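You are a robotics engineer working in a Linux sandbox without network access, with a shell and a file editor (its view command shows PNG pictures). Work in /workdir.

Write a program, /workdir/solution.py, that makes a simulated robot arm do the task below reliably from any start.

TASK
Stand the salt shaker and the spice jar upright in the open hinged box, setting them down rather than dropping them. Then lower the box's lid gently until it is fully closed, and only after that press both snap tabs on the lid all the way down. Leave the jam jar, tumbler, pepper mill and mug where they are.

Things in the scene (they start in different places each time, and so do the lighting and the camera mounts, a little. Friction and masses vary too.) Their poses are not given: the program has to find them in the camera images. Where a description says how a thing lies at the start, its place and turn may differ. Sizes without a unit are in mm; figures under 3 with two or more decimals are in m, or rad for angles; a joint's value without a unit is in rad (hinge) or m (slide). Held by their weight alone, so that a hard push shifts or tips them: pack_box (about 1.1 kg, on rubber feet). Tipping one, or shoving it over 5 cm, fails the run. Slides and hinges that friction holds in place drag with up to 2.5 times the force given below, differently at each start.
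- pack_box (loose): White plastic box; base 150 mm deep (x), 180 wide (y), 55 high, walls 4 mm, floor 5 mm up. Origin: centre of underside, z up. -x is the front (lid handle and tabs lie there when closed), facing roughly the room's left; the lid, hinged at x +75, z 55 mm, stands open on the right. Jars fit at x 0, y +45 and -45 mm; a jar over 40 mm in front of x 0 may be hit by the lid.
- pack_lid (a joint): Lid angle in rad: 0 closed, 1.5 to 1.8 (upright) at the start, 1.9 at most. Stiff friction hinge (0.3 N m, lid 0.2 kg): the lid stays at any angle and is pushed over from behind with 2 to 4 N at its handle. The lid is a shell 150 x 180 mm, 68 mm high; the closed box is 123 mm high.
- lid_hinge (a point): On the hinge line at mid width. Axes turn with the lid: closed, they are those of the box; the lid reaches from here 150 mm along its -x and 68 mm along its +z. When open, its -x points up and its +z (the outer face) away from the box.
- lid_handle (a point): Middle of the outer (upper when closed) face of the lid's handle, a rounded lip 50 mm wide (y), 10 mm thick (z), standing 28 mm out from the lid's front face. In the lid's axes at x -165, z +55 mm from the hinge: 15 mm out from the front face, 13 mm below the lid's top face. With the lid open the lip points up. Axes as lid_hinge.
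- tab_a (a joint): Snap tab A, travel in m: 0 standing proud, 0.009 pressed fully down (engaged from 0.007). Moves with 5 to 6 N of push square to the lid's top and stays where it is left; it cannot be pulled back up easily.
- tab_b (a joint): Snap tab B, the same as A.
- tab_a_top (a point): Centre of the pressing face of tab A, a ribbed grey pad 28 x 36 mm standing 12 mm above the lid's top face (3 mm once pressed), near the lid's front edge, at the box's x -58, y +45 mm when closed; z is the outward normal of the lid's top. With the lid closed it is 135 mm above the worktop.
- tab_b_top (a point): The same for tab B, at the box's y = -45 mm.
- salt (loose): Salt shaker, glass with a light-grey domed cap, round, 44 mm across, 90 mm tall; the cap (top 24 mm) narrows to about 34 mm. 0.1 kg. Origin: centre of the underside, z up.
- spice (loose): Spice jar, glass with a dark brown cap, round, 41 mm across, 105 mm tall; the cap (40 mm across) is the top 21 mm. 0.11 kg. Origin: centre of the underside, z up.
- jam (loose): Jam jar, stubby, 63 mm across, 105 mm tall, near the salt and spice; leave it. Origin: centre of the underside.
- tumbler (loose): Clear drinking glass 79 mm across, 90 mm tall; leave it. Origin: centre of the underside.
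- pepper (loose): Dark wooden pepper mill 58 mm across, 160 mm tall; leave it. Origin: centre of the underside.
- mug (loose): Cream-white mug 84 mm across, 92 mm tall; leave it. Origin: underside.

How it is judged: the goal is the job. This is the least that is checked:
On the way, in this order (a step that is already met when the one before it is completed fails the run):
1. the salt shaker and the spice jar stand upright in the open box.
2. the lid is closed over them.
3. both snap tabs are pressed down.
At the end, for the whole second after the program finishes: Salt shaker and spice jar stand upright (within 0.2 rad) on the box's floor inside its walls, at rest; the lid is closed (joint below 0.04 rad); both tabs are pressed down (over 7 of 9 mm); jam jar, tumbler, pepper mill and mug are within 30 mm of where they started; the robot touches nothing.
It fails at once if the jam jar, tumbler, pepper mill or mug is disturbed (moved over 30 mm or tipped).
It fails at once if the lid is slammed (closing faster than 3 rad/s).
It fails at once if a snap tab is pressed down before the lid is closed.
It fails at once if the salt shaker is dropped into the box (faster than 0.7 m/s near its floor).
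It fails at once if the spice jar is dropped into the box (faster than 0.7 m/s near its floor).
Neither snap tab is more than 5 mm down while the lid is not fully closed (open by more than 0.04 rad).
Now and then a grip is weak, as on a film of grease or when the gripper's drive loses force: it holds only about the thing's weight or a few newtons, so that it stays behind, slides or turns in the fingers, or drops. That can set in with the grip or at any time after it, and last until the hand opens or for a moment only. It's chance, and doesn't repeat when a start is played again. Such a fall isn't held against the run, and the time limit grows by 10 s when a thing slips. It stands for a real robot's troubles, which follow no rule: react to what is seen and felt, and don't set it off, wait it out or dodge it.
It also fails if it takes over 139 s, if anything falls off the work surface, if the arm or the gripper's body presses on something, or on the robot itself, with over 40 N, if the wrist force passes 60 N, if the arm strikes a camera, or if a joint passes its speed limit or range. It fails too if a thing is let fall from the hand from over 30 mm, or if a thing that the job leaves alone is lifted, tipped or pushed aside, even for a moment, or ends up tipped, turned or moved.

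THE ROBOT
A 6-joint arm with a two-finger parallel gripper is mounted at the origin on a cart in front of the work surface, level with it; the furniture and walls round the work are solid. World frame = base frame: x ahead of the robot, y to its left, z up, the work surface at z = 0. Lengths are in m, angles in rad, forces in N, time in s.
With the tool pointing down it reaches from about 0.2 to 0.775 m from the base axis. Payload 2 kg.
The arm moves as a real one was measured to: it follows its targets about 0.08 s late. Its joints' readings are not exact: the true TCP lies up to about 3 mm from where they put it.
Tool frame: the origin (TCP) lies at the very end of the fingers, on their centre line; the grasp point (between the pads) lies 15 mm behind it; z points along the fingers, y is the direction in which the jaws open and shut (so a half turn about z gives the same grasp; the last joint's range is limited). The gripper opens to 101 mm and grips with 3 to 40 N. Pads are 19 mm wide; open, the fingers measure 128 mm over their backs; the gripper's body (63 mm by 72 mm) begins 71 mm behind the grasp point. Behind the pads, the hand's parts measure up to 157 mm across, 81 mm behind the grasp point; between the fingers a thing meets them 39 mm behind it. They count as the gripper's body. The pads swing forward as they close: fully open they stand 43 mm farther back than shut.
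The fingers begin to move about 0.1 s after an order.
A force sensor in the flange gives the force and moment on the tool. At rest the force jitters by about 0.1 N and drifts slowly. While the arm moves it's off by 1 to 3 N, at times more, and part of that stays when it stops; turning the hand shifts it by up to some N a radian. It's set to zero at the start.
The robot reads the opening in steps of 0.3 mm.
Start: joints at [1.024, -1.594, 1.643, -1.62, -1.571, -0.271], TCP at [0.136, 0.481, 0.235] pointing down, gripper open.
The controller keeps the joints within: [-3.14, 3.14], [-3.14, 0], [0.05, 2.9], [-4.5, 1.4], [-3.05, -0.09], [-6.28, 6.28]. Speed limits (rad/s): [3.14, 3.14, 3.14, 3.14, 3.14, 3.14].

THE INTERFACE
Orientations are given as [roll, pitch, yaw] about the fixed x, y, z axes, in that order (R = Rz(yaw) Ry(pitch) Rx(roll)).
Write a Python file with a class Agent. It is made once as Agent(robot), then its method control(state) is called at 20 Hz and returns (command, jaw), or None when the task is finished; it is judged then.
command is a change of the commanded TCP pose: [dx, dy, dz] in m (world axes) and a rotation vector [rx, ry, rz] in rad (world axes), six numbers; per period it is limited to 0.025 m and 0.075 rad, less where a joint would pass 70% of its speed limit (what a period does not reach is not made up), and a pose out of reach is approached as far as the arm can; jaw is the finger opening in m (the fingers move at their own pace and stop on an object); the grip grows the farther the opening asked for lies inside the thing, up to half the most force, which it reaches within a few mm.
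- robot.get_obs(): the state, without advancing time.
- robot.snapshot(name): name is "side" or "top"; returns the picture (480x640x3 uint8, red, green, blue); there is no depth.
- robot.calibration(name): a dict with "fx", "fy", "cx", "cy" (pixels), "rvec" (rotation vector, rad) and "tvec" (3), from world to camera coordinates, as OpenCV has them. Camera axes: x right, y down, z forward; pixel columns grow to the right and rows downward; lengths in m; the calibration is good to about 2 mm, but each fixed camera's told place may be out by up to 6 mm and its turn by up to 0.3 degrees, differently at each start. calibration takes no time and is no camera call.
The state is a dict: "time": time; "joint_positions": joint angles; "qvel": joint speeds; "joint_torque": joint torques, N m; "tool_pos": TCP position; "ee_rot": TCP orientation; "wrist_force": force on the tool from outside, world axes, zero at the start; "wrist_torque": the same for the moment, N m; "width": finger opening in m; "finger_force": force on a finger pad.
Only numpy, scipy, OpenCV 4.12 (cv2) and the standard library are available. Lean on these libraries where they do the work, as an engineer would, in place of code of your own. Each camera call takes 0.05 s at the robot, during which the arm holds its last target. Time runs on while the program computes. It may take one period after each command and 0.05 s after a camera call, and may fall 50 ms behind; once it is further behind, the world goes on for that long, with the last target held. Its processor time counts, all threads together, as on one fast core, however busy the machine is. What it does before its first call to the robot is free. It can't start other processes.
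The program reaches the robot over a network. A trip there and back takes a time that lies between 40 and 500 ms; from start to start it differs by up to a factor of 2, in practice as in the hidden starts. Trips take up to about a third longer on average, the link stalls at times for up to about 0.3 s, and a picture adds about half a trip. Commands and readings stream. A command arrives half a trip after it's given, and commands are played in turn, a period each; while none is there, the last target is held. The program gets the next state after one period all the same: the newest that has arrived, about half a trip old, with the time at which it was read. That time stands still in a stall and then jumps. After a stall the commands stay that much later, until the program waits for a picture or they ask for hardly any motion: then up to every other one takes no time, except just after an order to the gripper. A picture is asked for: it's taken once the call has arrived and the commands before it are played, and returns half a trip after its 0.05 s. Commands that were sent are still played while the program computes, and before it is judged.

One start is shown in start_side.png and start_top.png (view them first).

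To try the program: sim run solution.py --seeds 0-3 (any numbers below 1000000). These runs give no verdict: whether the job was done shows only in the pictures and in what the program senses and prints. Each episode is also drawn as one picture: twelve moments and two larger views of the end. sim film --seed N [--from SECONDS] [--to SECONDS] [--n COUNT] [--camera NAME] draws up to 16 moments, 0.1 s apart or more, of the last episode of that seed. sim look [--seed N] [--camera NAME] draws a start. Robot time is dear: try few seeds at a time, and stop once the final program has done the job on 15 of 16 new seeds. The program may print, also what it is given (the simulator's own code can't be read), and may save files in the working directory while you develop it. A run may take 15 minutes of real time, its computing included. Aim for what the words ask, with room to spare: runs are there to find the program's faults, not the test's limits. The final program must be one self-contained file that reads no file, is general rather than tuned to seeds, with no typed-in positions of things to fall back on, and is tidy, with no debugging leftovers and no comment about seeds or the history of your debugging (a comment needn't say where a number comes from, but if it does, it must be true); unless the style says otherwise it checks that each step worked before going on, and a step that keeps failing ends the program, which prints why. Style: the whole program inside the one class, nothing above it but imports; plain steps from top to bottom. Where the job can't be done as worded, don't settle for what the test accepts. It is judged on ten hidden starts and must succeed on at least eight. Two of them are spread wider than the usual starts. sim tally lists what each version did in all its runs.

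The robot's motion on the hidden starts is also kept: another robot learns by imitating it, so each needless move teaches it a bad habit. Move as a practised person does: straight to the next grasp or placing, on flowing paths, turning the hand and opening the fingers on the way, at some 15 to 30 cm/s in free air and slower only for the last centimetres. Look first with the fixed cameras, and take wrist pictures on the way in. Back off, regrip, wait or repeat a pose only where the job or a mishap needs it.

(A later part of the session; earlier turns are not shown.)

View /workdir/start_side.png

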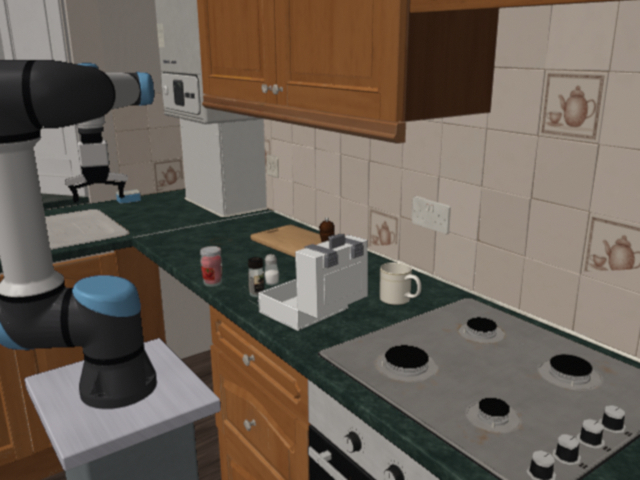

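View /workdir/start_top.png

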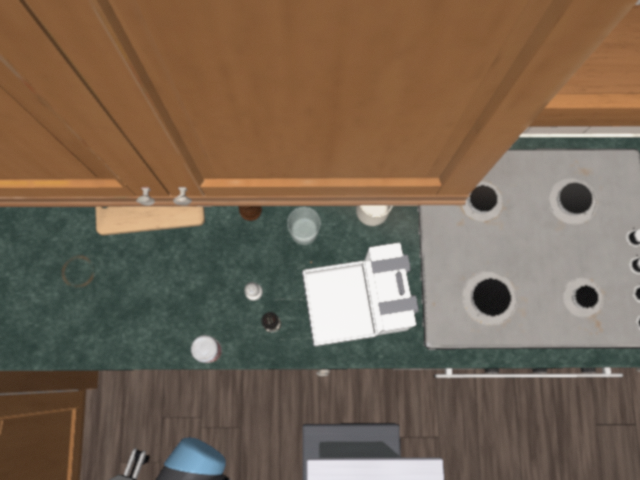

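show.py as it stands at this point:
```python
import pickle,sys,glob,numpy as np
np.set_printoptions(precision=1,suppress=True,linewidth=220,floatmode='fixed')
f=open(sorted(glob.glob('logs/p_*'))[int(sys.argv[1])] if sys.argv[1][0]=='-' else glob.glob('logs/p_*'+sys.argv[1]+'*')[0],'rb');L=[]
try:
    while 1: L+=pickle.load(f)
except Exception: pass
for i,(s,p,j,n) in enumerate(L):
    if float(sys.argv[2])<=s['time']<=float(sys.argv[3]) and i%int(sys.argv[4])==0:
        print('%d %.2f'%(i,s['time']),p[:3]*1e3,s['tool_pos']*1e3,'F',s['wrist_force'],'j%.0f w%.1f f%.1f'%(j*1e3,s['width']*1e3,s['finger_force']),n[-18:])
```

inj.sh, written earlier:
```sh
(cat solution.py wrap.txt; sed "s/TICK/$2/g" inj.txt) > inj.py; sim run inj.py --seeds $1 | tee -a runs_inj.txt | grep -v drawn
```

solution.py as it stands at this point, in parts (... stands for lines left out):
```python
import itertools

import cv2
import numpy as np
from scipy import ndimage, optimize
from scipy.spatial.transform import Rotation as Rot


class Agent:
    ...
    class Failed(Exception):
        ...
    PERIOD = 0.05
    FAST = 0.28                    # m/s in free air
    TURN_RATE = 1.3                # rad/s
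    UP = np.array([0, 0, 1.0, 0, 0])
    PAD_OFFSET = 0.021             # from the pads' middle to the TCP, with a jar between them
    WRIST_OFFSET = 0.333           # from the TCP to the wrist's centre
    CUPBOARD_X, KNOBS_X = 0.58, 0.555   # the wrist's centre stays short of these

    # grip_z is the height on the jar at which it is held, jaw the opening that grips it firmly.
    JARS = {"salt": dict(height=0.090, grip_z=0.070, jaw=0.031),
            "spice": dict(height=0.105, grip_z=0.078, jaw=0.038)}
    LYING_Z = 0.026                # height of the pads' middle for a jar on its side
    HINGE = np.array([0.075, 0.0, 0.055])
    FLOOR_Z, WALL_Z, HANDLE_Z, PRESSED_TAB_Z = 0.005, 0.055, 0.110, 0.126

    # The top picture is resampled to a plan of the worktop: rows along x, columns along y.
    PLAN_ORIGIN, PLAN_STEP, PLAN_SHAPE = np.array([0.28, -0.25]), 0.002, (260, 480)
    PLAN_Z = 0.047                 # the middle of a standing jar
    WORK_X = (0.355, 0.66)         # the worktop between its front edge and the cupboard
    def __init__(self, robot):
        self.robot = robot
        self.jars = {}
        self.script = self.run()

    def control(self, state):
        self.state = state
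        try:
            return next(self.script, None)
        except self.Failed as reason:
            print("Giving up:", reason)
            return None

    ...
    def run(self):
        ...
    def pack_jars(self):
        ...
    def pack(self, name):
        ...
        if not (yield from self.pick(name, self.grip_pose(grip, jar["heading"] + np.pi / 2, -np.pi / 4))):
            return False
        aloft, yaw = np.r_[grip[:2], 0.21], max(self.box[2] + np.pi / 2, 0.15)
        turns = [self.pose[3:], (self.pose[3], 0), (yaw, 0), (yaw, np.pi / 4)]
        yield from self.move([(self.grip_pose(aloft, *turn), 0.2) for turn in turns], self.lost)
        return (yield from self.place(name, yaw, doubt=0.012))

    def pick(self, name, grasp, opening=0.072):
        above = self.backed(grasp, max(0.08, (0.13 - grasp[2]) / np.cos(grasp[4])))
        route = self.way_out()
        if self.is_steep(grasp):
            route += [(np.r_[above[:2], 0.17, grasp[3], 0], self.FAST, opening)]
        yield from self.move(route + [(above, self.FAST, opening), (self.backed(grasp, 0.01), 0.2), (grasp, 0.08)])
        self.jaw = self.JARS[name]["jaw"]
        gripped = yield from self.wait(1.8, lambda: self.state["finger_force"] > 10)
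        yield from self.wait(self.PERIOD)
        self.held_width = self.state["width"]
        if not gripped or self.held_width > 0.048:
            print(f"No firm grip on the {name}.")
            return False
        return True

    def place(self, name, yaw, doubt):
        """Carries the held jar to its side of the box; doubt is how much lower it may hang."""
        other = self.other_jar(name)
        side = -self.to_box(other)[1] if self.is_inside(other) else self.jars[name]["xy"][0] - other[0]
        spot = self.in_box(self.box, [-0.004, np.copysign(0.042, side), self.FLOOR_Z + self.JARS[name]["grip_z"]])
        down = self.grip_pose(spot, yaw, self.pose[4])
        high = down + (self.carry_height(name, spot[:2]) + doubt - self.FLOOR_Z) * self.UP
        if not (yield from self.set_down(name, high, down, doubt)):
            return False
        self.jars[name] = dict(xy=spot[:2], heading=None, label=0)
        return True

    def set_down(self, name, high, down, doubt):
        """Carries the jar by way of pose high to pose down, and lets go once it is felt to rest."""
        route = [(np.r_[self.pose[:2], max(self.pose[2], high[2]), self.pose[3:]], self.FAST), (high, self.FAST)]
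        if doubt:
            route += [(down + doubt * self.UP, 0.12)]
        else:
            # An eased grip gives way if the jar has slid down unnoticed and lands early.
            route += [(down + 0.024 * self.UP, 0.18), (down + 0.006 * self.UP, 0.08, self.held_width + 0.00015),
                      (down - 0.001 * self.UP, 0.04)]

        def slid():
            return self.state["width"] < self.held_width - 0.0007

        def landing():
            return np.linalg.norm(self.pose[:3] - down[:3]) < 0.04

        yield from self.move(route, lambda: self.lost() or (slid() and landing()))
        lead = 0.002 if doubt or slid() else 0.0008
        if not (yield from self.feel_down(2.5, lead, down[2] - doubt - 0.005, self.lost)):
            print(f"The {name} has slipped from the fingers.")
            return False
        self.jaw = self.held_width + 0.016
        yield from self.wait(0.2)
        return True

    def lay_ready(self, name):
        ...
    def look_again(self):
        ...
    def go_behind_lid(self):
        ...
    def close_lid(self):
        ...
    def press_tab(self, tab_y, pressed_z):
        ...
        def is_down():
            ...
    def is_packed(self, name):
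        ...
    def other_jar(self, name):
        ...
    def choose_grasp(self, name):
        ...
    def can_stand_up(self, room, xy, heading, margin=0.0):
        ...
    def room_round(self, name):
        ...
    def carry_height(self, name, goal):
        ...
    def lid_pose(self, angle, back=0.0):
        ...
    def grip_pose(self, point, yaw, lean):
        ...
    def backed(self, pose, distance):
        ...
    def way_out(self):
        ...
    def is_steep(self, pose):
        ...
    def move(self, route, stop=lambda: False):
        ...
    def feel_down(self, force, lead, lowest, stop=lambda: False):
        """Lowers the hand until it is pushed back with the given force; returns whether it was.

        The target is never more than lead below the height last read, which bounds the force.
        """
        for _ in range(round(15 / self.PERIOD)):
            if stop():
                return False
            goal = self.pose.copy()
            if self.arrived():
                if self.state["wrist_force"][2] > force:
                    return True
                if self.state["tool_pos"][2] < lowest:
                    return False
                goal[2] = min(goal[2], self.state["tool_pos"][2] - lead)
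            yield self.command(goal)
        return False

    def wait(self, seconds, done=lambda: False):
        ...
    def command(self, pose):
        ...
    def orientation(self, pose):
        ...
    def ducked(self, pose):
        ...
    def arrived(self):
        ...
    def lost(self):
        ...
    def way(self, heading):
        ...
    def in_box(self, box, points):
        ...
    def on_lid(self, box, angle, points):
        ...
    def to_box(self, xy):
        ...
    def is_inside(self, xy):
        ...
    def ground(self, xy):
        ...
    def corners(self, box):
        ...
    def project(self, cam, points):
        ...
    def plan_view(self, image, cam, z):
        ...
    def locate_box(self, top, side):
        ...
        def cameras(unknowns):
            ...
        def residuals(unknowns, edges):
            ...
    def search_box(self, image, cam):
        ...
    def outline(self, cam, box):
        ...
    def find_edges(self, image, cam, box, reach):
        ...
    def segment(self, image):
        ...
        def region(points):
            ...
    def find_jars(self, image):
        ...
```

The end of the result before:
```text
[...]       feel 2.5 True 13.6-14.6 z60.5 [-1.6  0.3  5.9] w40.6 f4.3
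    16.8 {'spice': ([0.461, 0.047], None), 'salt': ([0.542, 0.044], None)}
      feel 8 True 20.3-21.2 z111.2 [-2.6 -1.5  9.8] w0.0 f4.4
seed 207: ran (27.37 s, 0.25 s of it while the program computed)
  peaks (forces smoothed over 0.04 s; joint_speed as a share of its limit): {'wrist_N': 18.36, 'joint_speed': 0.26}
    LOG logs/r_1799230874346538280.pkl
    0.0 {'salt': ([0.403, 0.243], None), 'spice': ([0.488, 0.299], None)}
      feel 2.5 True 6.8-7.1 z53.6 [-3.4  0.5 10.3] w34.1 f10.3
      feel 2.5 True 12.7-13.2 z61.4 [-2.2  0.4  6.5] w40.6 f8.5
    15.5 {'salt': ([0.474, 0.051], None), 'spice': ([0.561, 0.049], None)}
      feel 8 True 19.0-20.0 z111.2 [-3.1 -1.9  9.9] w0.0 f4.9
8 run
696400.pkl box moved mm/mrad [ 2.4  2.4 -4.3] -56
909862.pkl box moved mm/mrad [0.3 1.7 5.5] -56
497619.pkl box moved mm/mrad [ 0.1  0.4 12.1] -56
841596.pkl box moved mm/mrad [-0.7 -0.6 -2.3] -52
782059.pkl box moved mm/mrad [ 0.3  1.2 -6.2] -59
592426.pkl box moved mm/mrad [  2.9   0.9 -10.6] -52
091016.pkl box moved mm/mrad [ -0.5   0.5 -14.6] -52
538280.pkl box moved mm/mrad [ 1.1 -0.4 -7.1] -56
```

```bash
cd /workdir; cat > ends.py <<'E'
import pickle,sys,glob,numpy as np,cv2
T=[]
for f in sorted(glob.glob('logs/r_*'))[int(sys.argv[1]):]:
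    P=pickle.load(open(f,'rb'))['pics']
    a=cv2.resize(P[-3][2][200:380,170:440,::-1],None,fx=1.5,fy=1.5,interpolation=cv2.INTER_CUBIC)
    b=cv2.resize(P[-1][2][215:350,190:420,::-1],None,fx=2,fy=2,interpolation=cv2.INTER_CUBIC)
    T.append(np.hstack([a,b]))
if len(T)%2:T.append(T[0]*0)
cv2.imwrite('pics/z.png',np.vstack([np.hstack(T[i:i+2]) for i in range(0,len(T),2)]))
E
python3 ends.py -8; python3 show.py 642909862 10.2 13.2 2; python3 show.py 718841596 15 24 3
```

View /workdir/pics/z.png

```text
180 10.25 [438.2 358.9  49.0] [438.4 359.0  49.3] F [-2.3 -0.5  4.6] j31 w33.8 f17.7 ars/pack/pick/wait
182 10.35 [438.2 358.9  50.5] [438.4 359.0  49.3] F [-2.2 -0.4  4.2] j31 w33.8 f17.6 lace/set_down/move
184 10.45 [438.2 358.9  59.2] [438.3 359.0  49.3] F [-2.4 -0.7  5.1] j31 w33.8 f17.5 lace/set_down/move
186 10.50 [438.2 358.9  78.5] [438.3 359.0  49.3] F [-2.5 -0.6  4.8] j31 w33.8 f17.5 lace/set_down/move
188 10.55 [438.5 357.5 103.6] [438.3 359.0  49.3] F [-2.3 -0.6  4.7] j31 w33.8 f17.5 lace/set_down/move
190 10.73 [440.5 349.4 123.2] [438.2 358.9  50.0] F [-1.7 -0.3  2.3] j31 w33.5 f17.7 lace/set_down/move
192 10.82 [444.9 331.0 132.3] [438.0 358.8  54.3] F [-1.6 -0.0 -1.7] j31 w32.7 f18.3 lace/set_down/move
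194 10.93 [451.1 305.4 134.0] [437.8 358.7  69.6] F [-0.7 -0.6 -2.8] j31 w32.4 f18.6 lace/set_down/move
196 11.03 [457.7 278.2 134.0] [438.2 358.3  91.6] F [-0.6 -0.6 -0.8] j31 w32.4 f18.6 lace/set_down/move
198 11.12 [464.3 251.0 134.0] [439.2 355.2 110.4] F [-1.0  1.5 -0.6] j31 w32.4 f18.6 lace/set_down/move
200 11.25 [470.9 223.8 134.0] [443.6 337.6 129.7] F [-0.9  1.2 -0.6] j31 w32.4 f18.6 lace/set_down/move
202 11.35 [477.5 196.6 134.0] [449.2 314.2 133.6] F [-0.6  0.5 -2.2] j31 w32.4 f18.6 lace/set_down/move
204 11.45 [484.1 169.4 134.0] [455.5 287.9 133.9] F [-0.4 -4.4 -2.4] j31 w32.4 f18.6 lace/set_down/move
206 11.51 [490.7 142.2 134.0] [457.3 279.9 133.9] F [-1.0 -1.5 -2.2] j31 w32.4 f18.5 lace/set_down/move
208 11.65 [497.3 115.0 134.0] [463.8 253.2 133.9] F [-0.6  0.7 -1.0] j31 w32.4 f18.4 lace/set_down/move
210 11.74 [503.9  87.8 134.0] [469.8 228.5 133.9] F [-2.5  0.8 -0.8] j31 w32.4 f18.4 lace/set_down/move
212 11.82 [510.0  62.6 132.6] [475.3 205.8 133.9] F [-1.0  0.6 -3.3] j31 w32.4 f18.4 lace/set_down/move
214 11.93 [514.3  44.9 126.4] [482.0 178.5 133.9] F [-0.7  0.0 -1.3] j31 w32.4 f18.4 lace/set_down/move
216 12.05 [516.1  37.4 113.3] [490.2 144.5 133.9] F [-1.4 -1.2 -2.6] j31 w32.4 f18.4 lace/set_down/move
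218 12.15 [516.4  36.1  96.7] [496.8 117.3 133.9] F [-1.1  1.6 -1.3] j31 w32.4 f18.4 lace/set_down/move
220 12.24 [516.4  36.1  88.8] [502.8  92.5 133.9] F [-1.4  0.2 -2.6] j31 w32.4 f18.4 eel_down/feel_down
222 12.32 [516.4  36.1  88.8] [508.1  71.0 133.1] F [-0.7  0.1 -1.9] j31 w32.4 f18.5 eel_down/feel_down
224 12.43 [516.4  36.1  88.8] [513.0  50.5 128.5] F [-0.7 -1.2 -2.1] j31 w32.4 f18.5 eel_down/feel_down
226 12.55 [516.4  36.1  88.8] [516.1  38.2 114.3] F [-0.1 -0.9  0.2] j31 w32.4 f18.5 eel_down/feel_down
228 12.63 [516.4  36.1  88.8] [516.4  36.3 100.8] F [-0.5  0.0 -0.8] j31 w32.4 f18.5 eel_down/feel_down
230 12.74 [516.4  36.1  87.1] [515.8  36.2  89.1] F [-1.2  0.2 -2.1] j31 w32.4 f18.5 eel_down/feel_down
232 12.84 [516.4  36.1  86.5] [516.2  36.2  88.5] F [-0.3  0.5 -1.2] j31 w32.4 f18.5 eel_down/feel_down
234 12.93 [516.4  36.1  86.5] [516.3  36.2  88.6] F [-0.9  0.5 -1.1] j31 w32.4 f18.5 eel_down/feel_down
236 13.05 [516.4  36.1  86.5] [516.3  36.2  88.6] F [-1.1  0.9 -1.4] j31 w32.4 f18.5 eel_down/feel_down
238 13.14 [516.4  36.1  86.5] [516.4  36.1  88.5] F [-1.0  0.6 -0.6] j31 w32.4 f18.5 eel_down/feel_down
276 15.07 [516.0 -91.7 227.7] [515.2 -59.9 266.8] F [0.5 0.4 0.7] j0 w-0.0 f0.0 go_behind_lid/move
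279 15.78 [516.0 -90.8 227.7] [516.0 -91.7 227.7] F [0.0 0.7 0.5] j0 w-0.0 f0.0 close_lid/move
282 16.00 [515.6 -80.5 228.1] [516.0 -91.7 227.7] F [0.2 0.8 0.3] j0 w-0.0 f0.0 close_lid/move
285 16.15 [514.9 -58.0 230.5] [516.0 -91.7 227.7] F [-0.2  0.7  0.5] j0 w-0.0 f0.0 close_lid/move
288 16.23 [514.1 -32.7 232.8] [516.0 -91.5 227.7] F [0.0 0.3 0.1] j0 w-0.0 f0.0 close_lid/move
291 16.45 [513.2  -7.4 231.9] [515.7 -81.9 228.0] F [ 1.0 -0.2 -0.2] j0 w-0.0 f0.0 close_lid/move
294 16.59 [512.4  17.7 227.6] [515.3 -66.3 230.0] F [-1.2 -5.8  5.8] j0 w0.0 f2.7 close_lid/move
297 16.77 [511.6  42.1 220.5] [514.4 -39.0 232.8] F [-1.2 -2.7  2.5] j0 w0.0 f2.1 close_lid/move
300 16.90 [510.8  65.6 211.0] [513.6 -16.3 232.5] F [-0.6 -3.4 -0.8] j0 w-0.0 f1.3 close_lid/move
303 16.98 [510.1  87.6 198.4] [513.1  -2.3 231.1] F [ 1.0 -3.9 -1.0] j0 w-0.0 f1.3 close_lid/move
306 17.19 [509.5 107.5 182.6] [512.0  32.2 223.5] F [-0.1 -2.8 -0.1] j0 w-0.0 f1.1 close_lid/move
309 17.35 [508.9 124.8 164.1] [511.2  57.4 214.5] F [-0.6 -2.2  0.9] j0 w-0.0 f1.0 close_lid/move
312 17.40 [508.4 138.9 144.4] [511.0  65.2 211.0] F [-1.3 -2.1  0.8] j0 w-0.0 f1.0 close_lid/move
315 17.65 [508.2 146.9 130.2] [509.9 100.8 188.3] F [-0.0 -1.3  2.8] j0 w0.0 f0.8 close_lid/move
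318 17.78 [508.1 150.0 123.2] [509.3 117.1 172.8] F [ 0.7 -0.5  2.1] j0 w0.0 f0.7 close_lid/move
321 17.93 [508.0 152.1 117.6] [508.8 132.0 154.3] F [ 0.5 -1.7  2.4] j0 w0.0 f0.7 close_lid/move
324 18.08 [507.9 153.9 113.1] [508.3 143.8 135.8] F [-1.1 -0.1  1.4] j0 w0.0 f0.6 close_lid/move
327 18.25 [507.9 154.5 111.4] [508.1 149.0 125.3] F [-0.1 -1.0  2.1] j0 w0.0 f0.6 close_lid/move
330 18.35 [507.9 154.6 111.3] [508.1 150.5 121.4] F [-0.5 -1.3  1.9] j0 w0.0 f0.6 eel_down/feel_down
333 18.55 [507.9 154.6 111.3] [508.0 153.2 114.5] F [-0.3 -0.4  1.6] j0 w0.0 f0.6 eel_down/feel_down
336 18.68 [507.9 154.6 110.4] [508.0 154.2 111.9] F [-0.2 -1.0  1.8] j0 w0.0 f0.6 eel_down/feel_down
339 18.81 [507.9 154.6 109.9] [508.0 154.4 111.4] F [-0.5 -0.8  2.6] j0 w0.0 f1.1 eel_down/feel_down
342 19.02 [507.9 154.6 109.9] [508.0 154.4 111.4] F [-0.8 -1.0  2.6] j0 w0.0 f1.0 eel_down/feel_down
345 19.15 [507.9 154.6 110.7] [508.1 154.4 111.1] F [-4.2 -1.0 11.8] j0 w0.0 f5.8 press_tab/move
348 19.28 [507.9 154.6 120.5] [508.2 154.5 110.9] F [-6.7 -0.9 17.1] j0 w0.0 f8.4 press_tab/move
351 19.43 [510.2 152.8 139.6] [508.2 154.5 110.9] F [-6.4 -0.7 17.4] j0 w0.0 f8.3 press_tab/move
354 19.58 [523.4 142.3 150.1] [508.1 154.5 111.2] F [-3.0 -0.9  7.5] j0 w0.0 f3.6 press_tab/move
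357 19.66 [543.3 126.5 149.7] [507.8 154.5 112.7] F [-0.7  0.3 -0.5] j0 w-0.0 f0.0 press_tab/move
360 19.88 [553.2 118.7 142.6] [508.5 154.0 131.0] F [-0.0  1.4 -0.5] j0 w-0.0 f0.0 press_tab/move
363 19.95 [554.1 118.0 135.0] [510.7 152.5 139.2] F [-1.3  1.0  0.2] j0 w-0.0 f0.0 press_tab/move
366 20.19 [554.1 118.0 130.3] [536.0 132.5 150.7] F [ 0.7 -0.3  0.6] j0 w-0.0 f0.0 press_tab/move
369 20.34 [554.1 118.0 127.0] [550.3 120.9 145.9] F [-0.1 -0.5  1.2] j0 w-0.0 f0.0 press_tab/move
372 20.48 [554.1 118.0 126.0] [553.9 118.0 138.3] F [-0.2  0.1  0.2] j0 w-0.0 f0.0 press_tab/move
375 20.62 [554.1 118.0 126.0] [554.2 118.0 133.2] F [-2.4  0.4  7.2] j0 w0.0 f3.0 eel_down/feel_down
378 20.79 [554.1 118.0 126.0] [554.2 118.0 128.7] F [-2.0  0.4  6.3] j0 w0.0 f3.0 eel_down/feel_down
381 20.94 [554.1 118.0 128.6] [554.4 118.0 127.2] F [-5.8  0.6 16.1] j0 w0.0 f7.9 press_tab/move
384 21.09 [551.2 117.9 140.5] [554.4 118.0 127.1] F [-6.1  0.4 16.3] j0 w0.0 f8.1 press_tab/move
387 21.17 [534.2 117.3 150.1] [554.4 118.0 127.2] F [-6.1  0.5 16.5] j0 w0.0 f8.1 press_tab/move
390 21.39 [505.7 116.4 151.2] [554.3 118.0 127.2] F [-5.0  0.3 13.2] j0 w0.0 f6.5 press_tab/move
393 21.54 [478.6 115.5 149.8] [553.8 117.9 130.4] F [ 0.2 -0.1 -0.5] j0 w-0.0 f0.0 press_tab/move
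396 21.55 [465.6 115.0 142.8] [553.8 117.9 130.9] F [ 0.1  0.7 -0.3] j0 w-0.0 f0.0 press_tab/move
399 21.84 [464.2 115.0 135.1] [529.7 117.1 150.3] F [1.4 1.4 0.9] j0 w-0.0 f0.0 press_tab/move
402 21.97 [464.2 115.0 130.4] [513.4 116.6 151.4] F [ 3.1  0.2 -0.2] j0 w-0.0 f0.0 press_tab/move
405 22.14 [464.2 115.0 127.0] [483.0 115.6 150.2] F [-0.4  0.9  0.6] j0 w-0.0 f0.0 press_tab/move
408 22.26 [464.2 115.0 126.0] [469.4 115.2 146.1] F [-0.7  1.1  1.2] j0 w-0.0 f0.0 press_tab/move
411 22.38 [464.2 115.0 126.0] [464.6 115.0 139.2] F [-0.8  0.5  0.2] j0 w-0.0 f0.0 eel_down/feel_down
414 22.58 [464.2 115.0 126.0] [464.4 115.0 132.0] F [-4.4  0.8 11.6] j0 w0.0 f5.5 eel_down/feel_down
417 22.72 [464.2 115.0 126.0] [464.4 115.0 128.6] F [-3.6  1.1 11.2] j0 w0.0 f5.5 eel_down/feel_down
420 22.90 [464.2 115.0 129.3] [464.4 115.1 126.8] F [-4.8  0.9 14.8] j0 w0.0 f7.2 move
423 23.06 [464.2 115.0 147.1] [464.5 115.1 126.8] F [-5.0  0.9 14.7] j0 w0.0 f7.1 move
426 23.21 [464.2 115.0 172.8] [464.4 115.1 126.8] F [-4.6  1.0 13.3] j0 w0.0 f6.5 move
429 23.37 [464.2 115.0 184.9] [464.0 115.0 128.9] F [-0.4  0.9 -0.8] j0 w-0.0 f0.0 move
```

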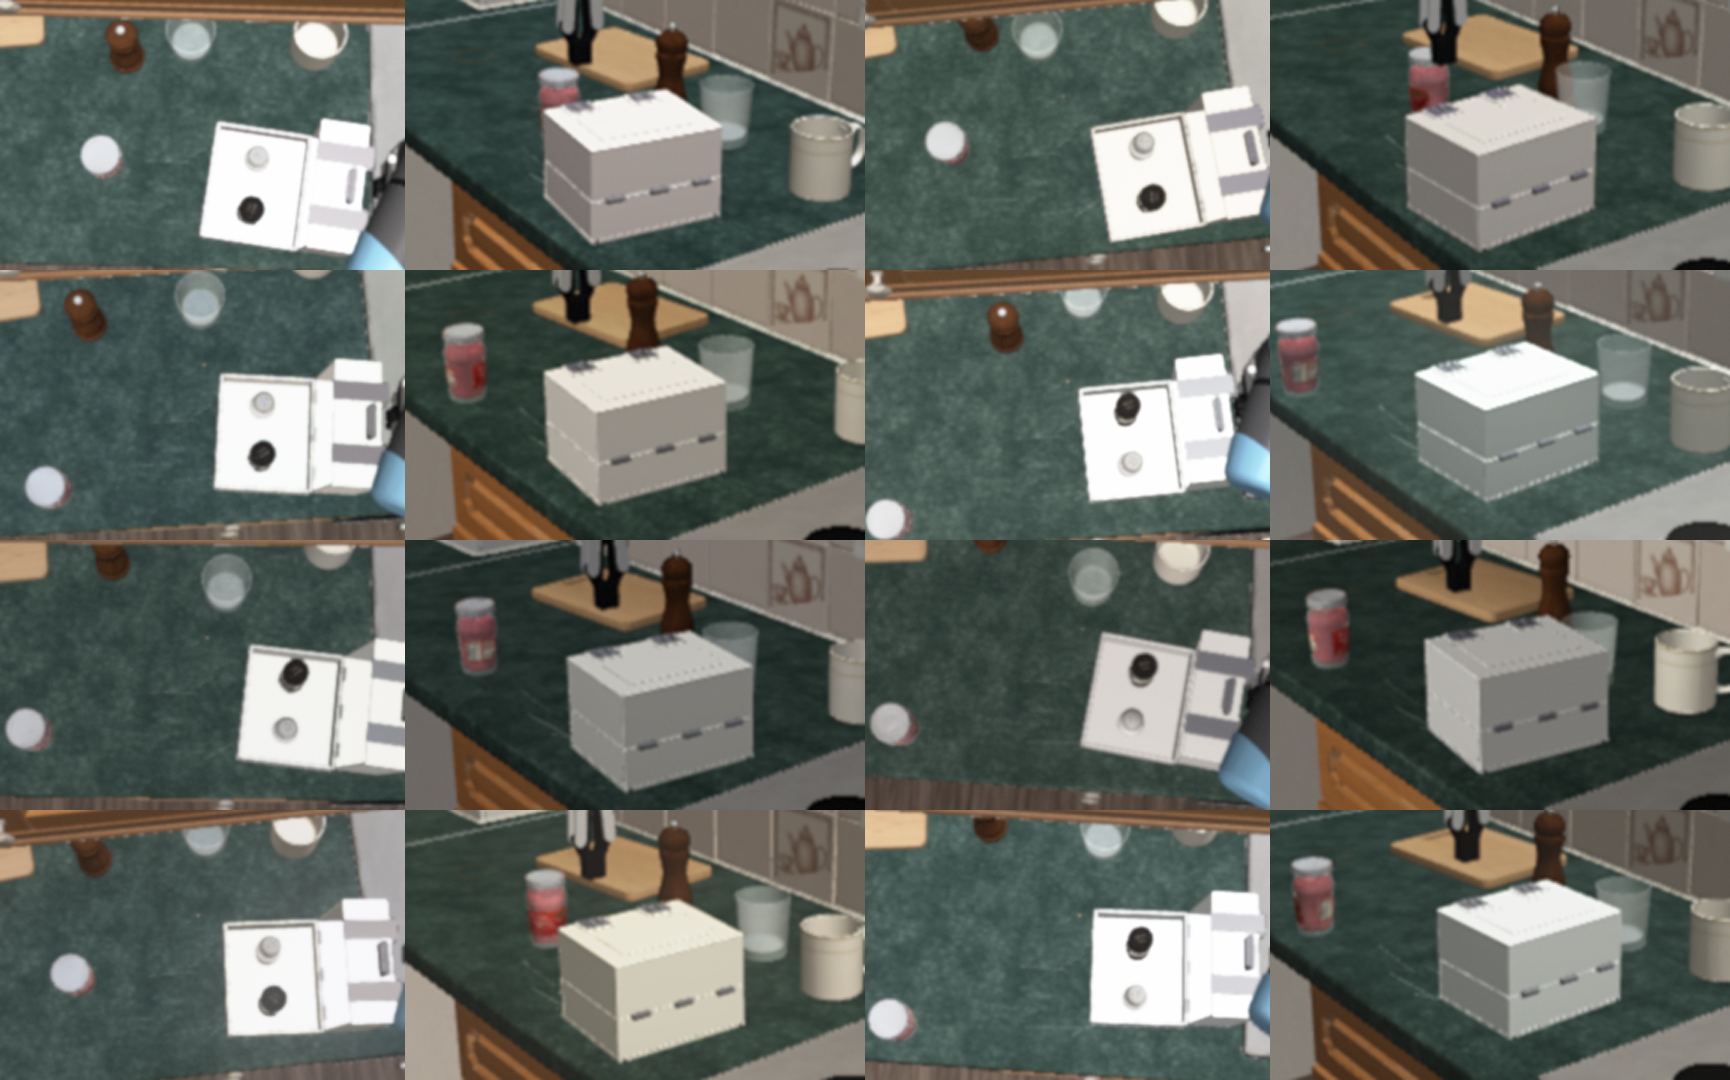

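```bash
cd /workdir; python3 - <<'E'
s=open('solution.py').read()
def rep(a,b):
    global s
    assert a in s,a
    s=s.replace(a,b)
rep("import itertools\n","import collections\nimport itertools\n")
rep('''        self.jars = {}
''','''        self.jars = {}
        self.recent_pushes = collections.deque(maxlen=30)
''')
rep('''        self.state = state
''','''        self.state = state
        self.recent_pushes.append(state["wrist_force"][2])
''')
rep('''    # grip_z is the height on the jar at which it is held, jaw the opening that grips it firmly.
    JARS = {"salt": dict(height=0.090, grip_z=0.070, jaw=0.031),
            "spice": dict(height=0.105, grip_z=0.078, jaw=0.038)}
''','''    # grip_z is the height on the jar at which it is held, jaw the opening that grips it firmly.
    # Both jars narrow upwards: taper is the most one slides down per unit that the fingers close.
    JARS = {"salt": dict(height=0.090, grip_z=0.070, jaw=0.031, taper=9),
            "spice": dict(height=0.105, grip_z=0.078, jaw=0.038, taper=50)}
''')
a=s.index("        def slid():"); b=s.index('''            print(f"The {name} has slipped from''')
s=s[:a]+'''        def slide():
            closed = self.held_width - self.state["width"]
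            return min(closed * self.JARS[name]["taper"], 0.04) if closed > 0.0007 else 0.0

        def height():
            return np.linalg.norm(self.pose[:3] - down[:3])

        yield from self.move(route, lambda: self.lost() or (slide() and height() < 0.045))
        if slide() and not self.lost() and doubt + slide() < height() < 0.045:
            yield from self.move([(down + (doubt + slide()) * self.UP, 0.08)], self.lost)
        in_air = np.median(self.recent_pushes)
        lead = 0.002 if doubt or slide() else 0.0009
        if not (yield from self.feel_down(in_air + 3.2, lead, down[2] - doubt - 0.005, self.lost)):
'''+s[b:]
rep('''                if self.state["wrist_force"][2] > force:
''','''                if self.state["wrist_force"][2] > force and np.abs(self.state["qvel"]).max() < 0.02:
''')
rep('''    def pick(self, name, grasp, opening=0.072):
''','''    def pick(self, name, grasp, opening=0.072):
        """Returns whether the fingers closed firmly on something as wide as the jar."""
''')
open('solution.py','w').write(s)
E
sh inj.sh 16 16 | grep -v 'feel 28'; sh inj.sh 3 7 | grep -v 'feel 28'; sim run solution.py --seeds 300-307 | tee final.txt | grep -v drawn
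```

```text
seed 16: ran (63.55 s, 0.33 s of it while the program computed)
  peaks (forces smoothed over 0.04 s; joint_speed as a share of its limit): {'wrist_N': 40.07, 'joint_speed': 0.45}
  printed:
    LOG logs/r_1799230967566712466.pkl
    0.0 {'salt': ([0.474, 0.284], None), 'spice': ([0.561, 0.342], None)}
      feel 2.9547791096037663 False 6.8-6.8 z134.0 [ 1.1  0.8 -0.5] w31.2 f0.0
    The salt has slipped from the fingers.
    8.8 {'salt': ([0.383, 0.107], np.float64(-2.270121660762435)), 'spice': ([0.561, 0.342], None)}
    10.0 {'salt': ([0.383, 0.107], np.float64(-2.269729587243492)), 'spice': ([0.561, 0.342], None)}
    The salt lies on its side.
      feel 2.901504312109436 True 16.7-18.7 z5.0 [-11.9   1.   29.6] w40.9 f21.8
    22.0 {'salt': ([0.411, 0.195], np.float64(2.413374551812561)), 'spice': ([0.561, 0.342], None)}
    22.9 {'salt': ([0.411, 0.195], np.float64(2.4115226755930794)), 'spice': ([0.561, 0.342], None)}
    The salt lies on its side.
      feel 5.06730362260425 True 37.1-40.5 z64.0 [0.7 0.6 5.4] w33.2 f18.3
      feel 2.74685503160763 True 47.3-48.6 z60.7 [-3.8  0.8 13.4] w40.6 f8.1
    50.7 {'salt': ([0.453, -0.007], None), 'spice': ([0.54, -0.014], None)}
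      feel 8 True 54.4-55.6 z110.9 [-6.4 -0.1 18.1] w0.0 f8.7
1 run
seed 3: ran (17.42 s, 0.25 s of it while the program computed)
  peaks (forces smoothed over 0.04 s; joint_speed as a share of its limit): {'wrist_N': 12.69, 'joint_speed': 0.32}
  printed:
    LOG logs/r_1799231037071028000.pkl
    0.0 {'spice': ([0.474, 0.404], None), 'salt': ([0.57, 0.349], None)}
      feel 3.0404453319692974 False 5.4-5.4 z134.2 [-0.7  0.4 -0. ] w31.0 f0.0
    The salt has slipped from the fingers.
    7.2 {'spice': ([0.474, 0.403], None), 'salt': ([0.585, 0.445], np.float64(1.6143320370343144))}
    7.9 {'spice': ([0.474, 0.403], None), 'salt': ([0.585, 0.445], np.float64(1.618129518914936))}
      feel 2.1415968115309987 True 14.0-14.7 z60.5 [-2.6  0.6  5.4] w40.6 f8.8
    The salt lies on its side.
    Giving up: there is no free place to stand the salt up
1 run
seed 300: ran (27.13 s, 0.27 s of it while the program computed)
  peaks (forces smoothed over 0.04 s; joint_speed as a share of its limit): {'wrist_N': 22.11, 'joint_speed': 0.31}
seed 301: ran (30.94 s, 0.23 s of it while the program computed)
  peaks (forces smoothed over 0.04 s; joint_speed as a share of its limit): {'wrist_N': 23.24, 'joint_speed': 0.32}
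  printed:
    The salt has slipped from the fingers.
seed 302: ran (26.62 s, 0.24 s of it while the program computed)
  peaks (forces smoothed over 0.04 s; joint_speed as a share of its limit): {'wrist_N': 21.79, 'joint_speed': 0.36}
seed 303: ran (29.99 s, 0.23 s of it while the program computed)
  peaks (forces smoothed over 0.04 s; joint_speed as a share of its limit): {'wrist_N': 21.02, 'joint_speed': 0.31}
seed 304: ran (27.03 s, 0.24 s of it while the program computed)
  peaks (forces smoothed over 0.04 s; joint_speed as a share of its limit): {'wrist_N': 18.38, 'joint_speed': 0.29}
seed 305: ran (28.52 s, 0.24 s of it while the program computed)
  peaks (forces smoothed over 0.04 s; joint_speed as a share of its limit): {'wrist_N': 20.25, 'joint_speed': 0.31}
seed 306: ran (26.95 s, 0.23 s of it while the program computed)
  peaks (forces smoothed over 0.04 s; joint_speed as a share of its limit): {'wrist_N': 21.76, 'joint_speed': 0.3}
seed 307: ran (27.08 s, 0.24 s of it while the program computed)
  peaks (forces smoothed over 0.04 s; joint_speed as a share of its limit): {'wrist_N': 20.83, 'joint_speed': 0.26}
8 run
```

```bash
cd /workdir; python3 - <<'E'
s=open('solution.py').read()
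def rep(a,b):
    global s
    assert a in s,a
    s=s.replace(a,b)
rep('''        self.jars[name] = dict(xy=spot[:2], heading=None, label=0)
''','''        self.things[self.things == self.jars[name]["label"]] = 0
        self.jars[name] = dict(xy=spot[:2], heading=None, label=0)
''')
rep('''                if self.state["wrist_force"][2] > force and np.abs(self.state["qvel"]).max() < 0.02:
                    return True
                if self.state["tool_pos"][2] < lowest:
                    return False
                goal[2] = min(goal[2], self.state["tool_pos"][2] - lead)
''','''                if self.state["tool_pos"][2] < lowest:
                    return False
                if self.state["wrist_force"][2] < force:
                    goal[2] = min(goal[2], self.state["tool_pos"][2] - lead)
                elif np.abs(self.state["qvel"]).max() < 0.02:
                    return True
''')
open('solution.py','w').write(s)
E
sh inj.sh 3 7 | grep -v 'feel 28'; grep 'seed 301 drawn' final.txt; cp $(grep 'seed 301 drawn' final.txt | awk '{print $NF}') pics/cur.png
```

View /workdir/pics/cur.png

```text
seed 3: ran (55.69 s, 0.23 s of it while the program computed)
  peaks (forces smoothed over 0.04 s; joint_speed as a share of its limit): {'wrist_N': 20.64, 'joint_speed': 0.42}
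  printed:
    LOG logs/r_1799231153821050416.pkl
    0.0 {'spice': ([0.474, 0.404], None), 'salt': ([0.57, 0.349], None)}
      feel 3.3274661629810294 False 5.4-5.4 z134.2 [0.4 0.4 0.1] w31.0 f0.0
    The salt has slipped from the fingers.
    7.1 {'spice': ([0.474, 0.403], None), 'salt': ([0.584, 0.444], np.float64(1.6204660872171706))}
    7.9 {'spice': ([0.474, 0.404], None), 'salt': ([0.584, 0.444], np.float64(1.6182087027002892))}
      feel 2.189129552779865 True 14.0-14.7 z60.4 [-1.6  0.5  4. ] w40.6 f8.8
    The salt lies on its side.
      feel 2.1116200591863468 True 21.2-22.4 z4.7 [-5.  -1.6 12.1] w40.3 f19.8
    24.7 {'spice': ([0.445, 0.046], None), 'salt': ([0.526, 0.42], np.float64(2.4506783588267025))}
    25.5 {'spice': ([0.445, 0.046], None), 'salt': ([0.526, 0.42], np.float64(2.4536811526243074))}
    The salt lies on its side.
      feel 1.5467739150546929 True 39.6-42.1 z62.0 [-1.3  0.4  4. ] w33.8 f18.9
    45.1 {'spice': ([0.445, 0.046], None), 'salt': ([0.528, 0.05], None)}
      feel 8 True 48.4-49.1 z110.9 [-4.6 -1.9 14.1] w0.0 f7.1
1 run
seed 301 drawn, picture: /workdir/pics/film_98_301.png
```

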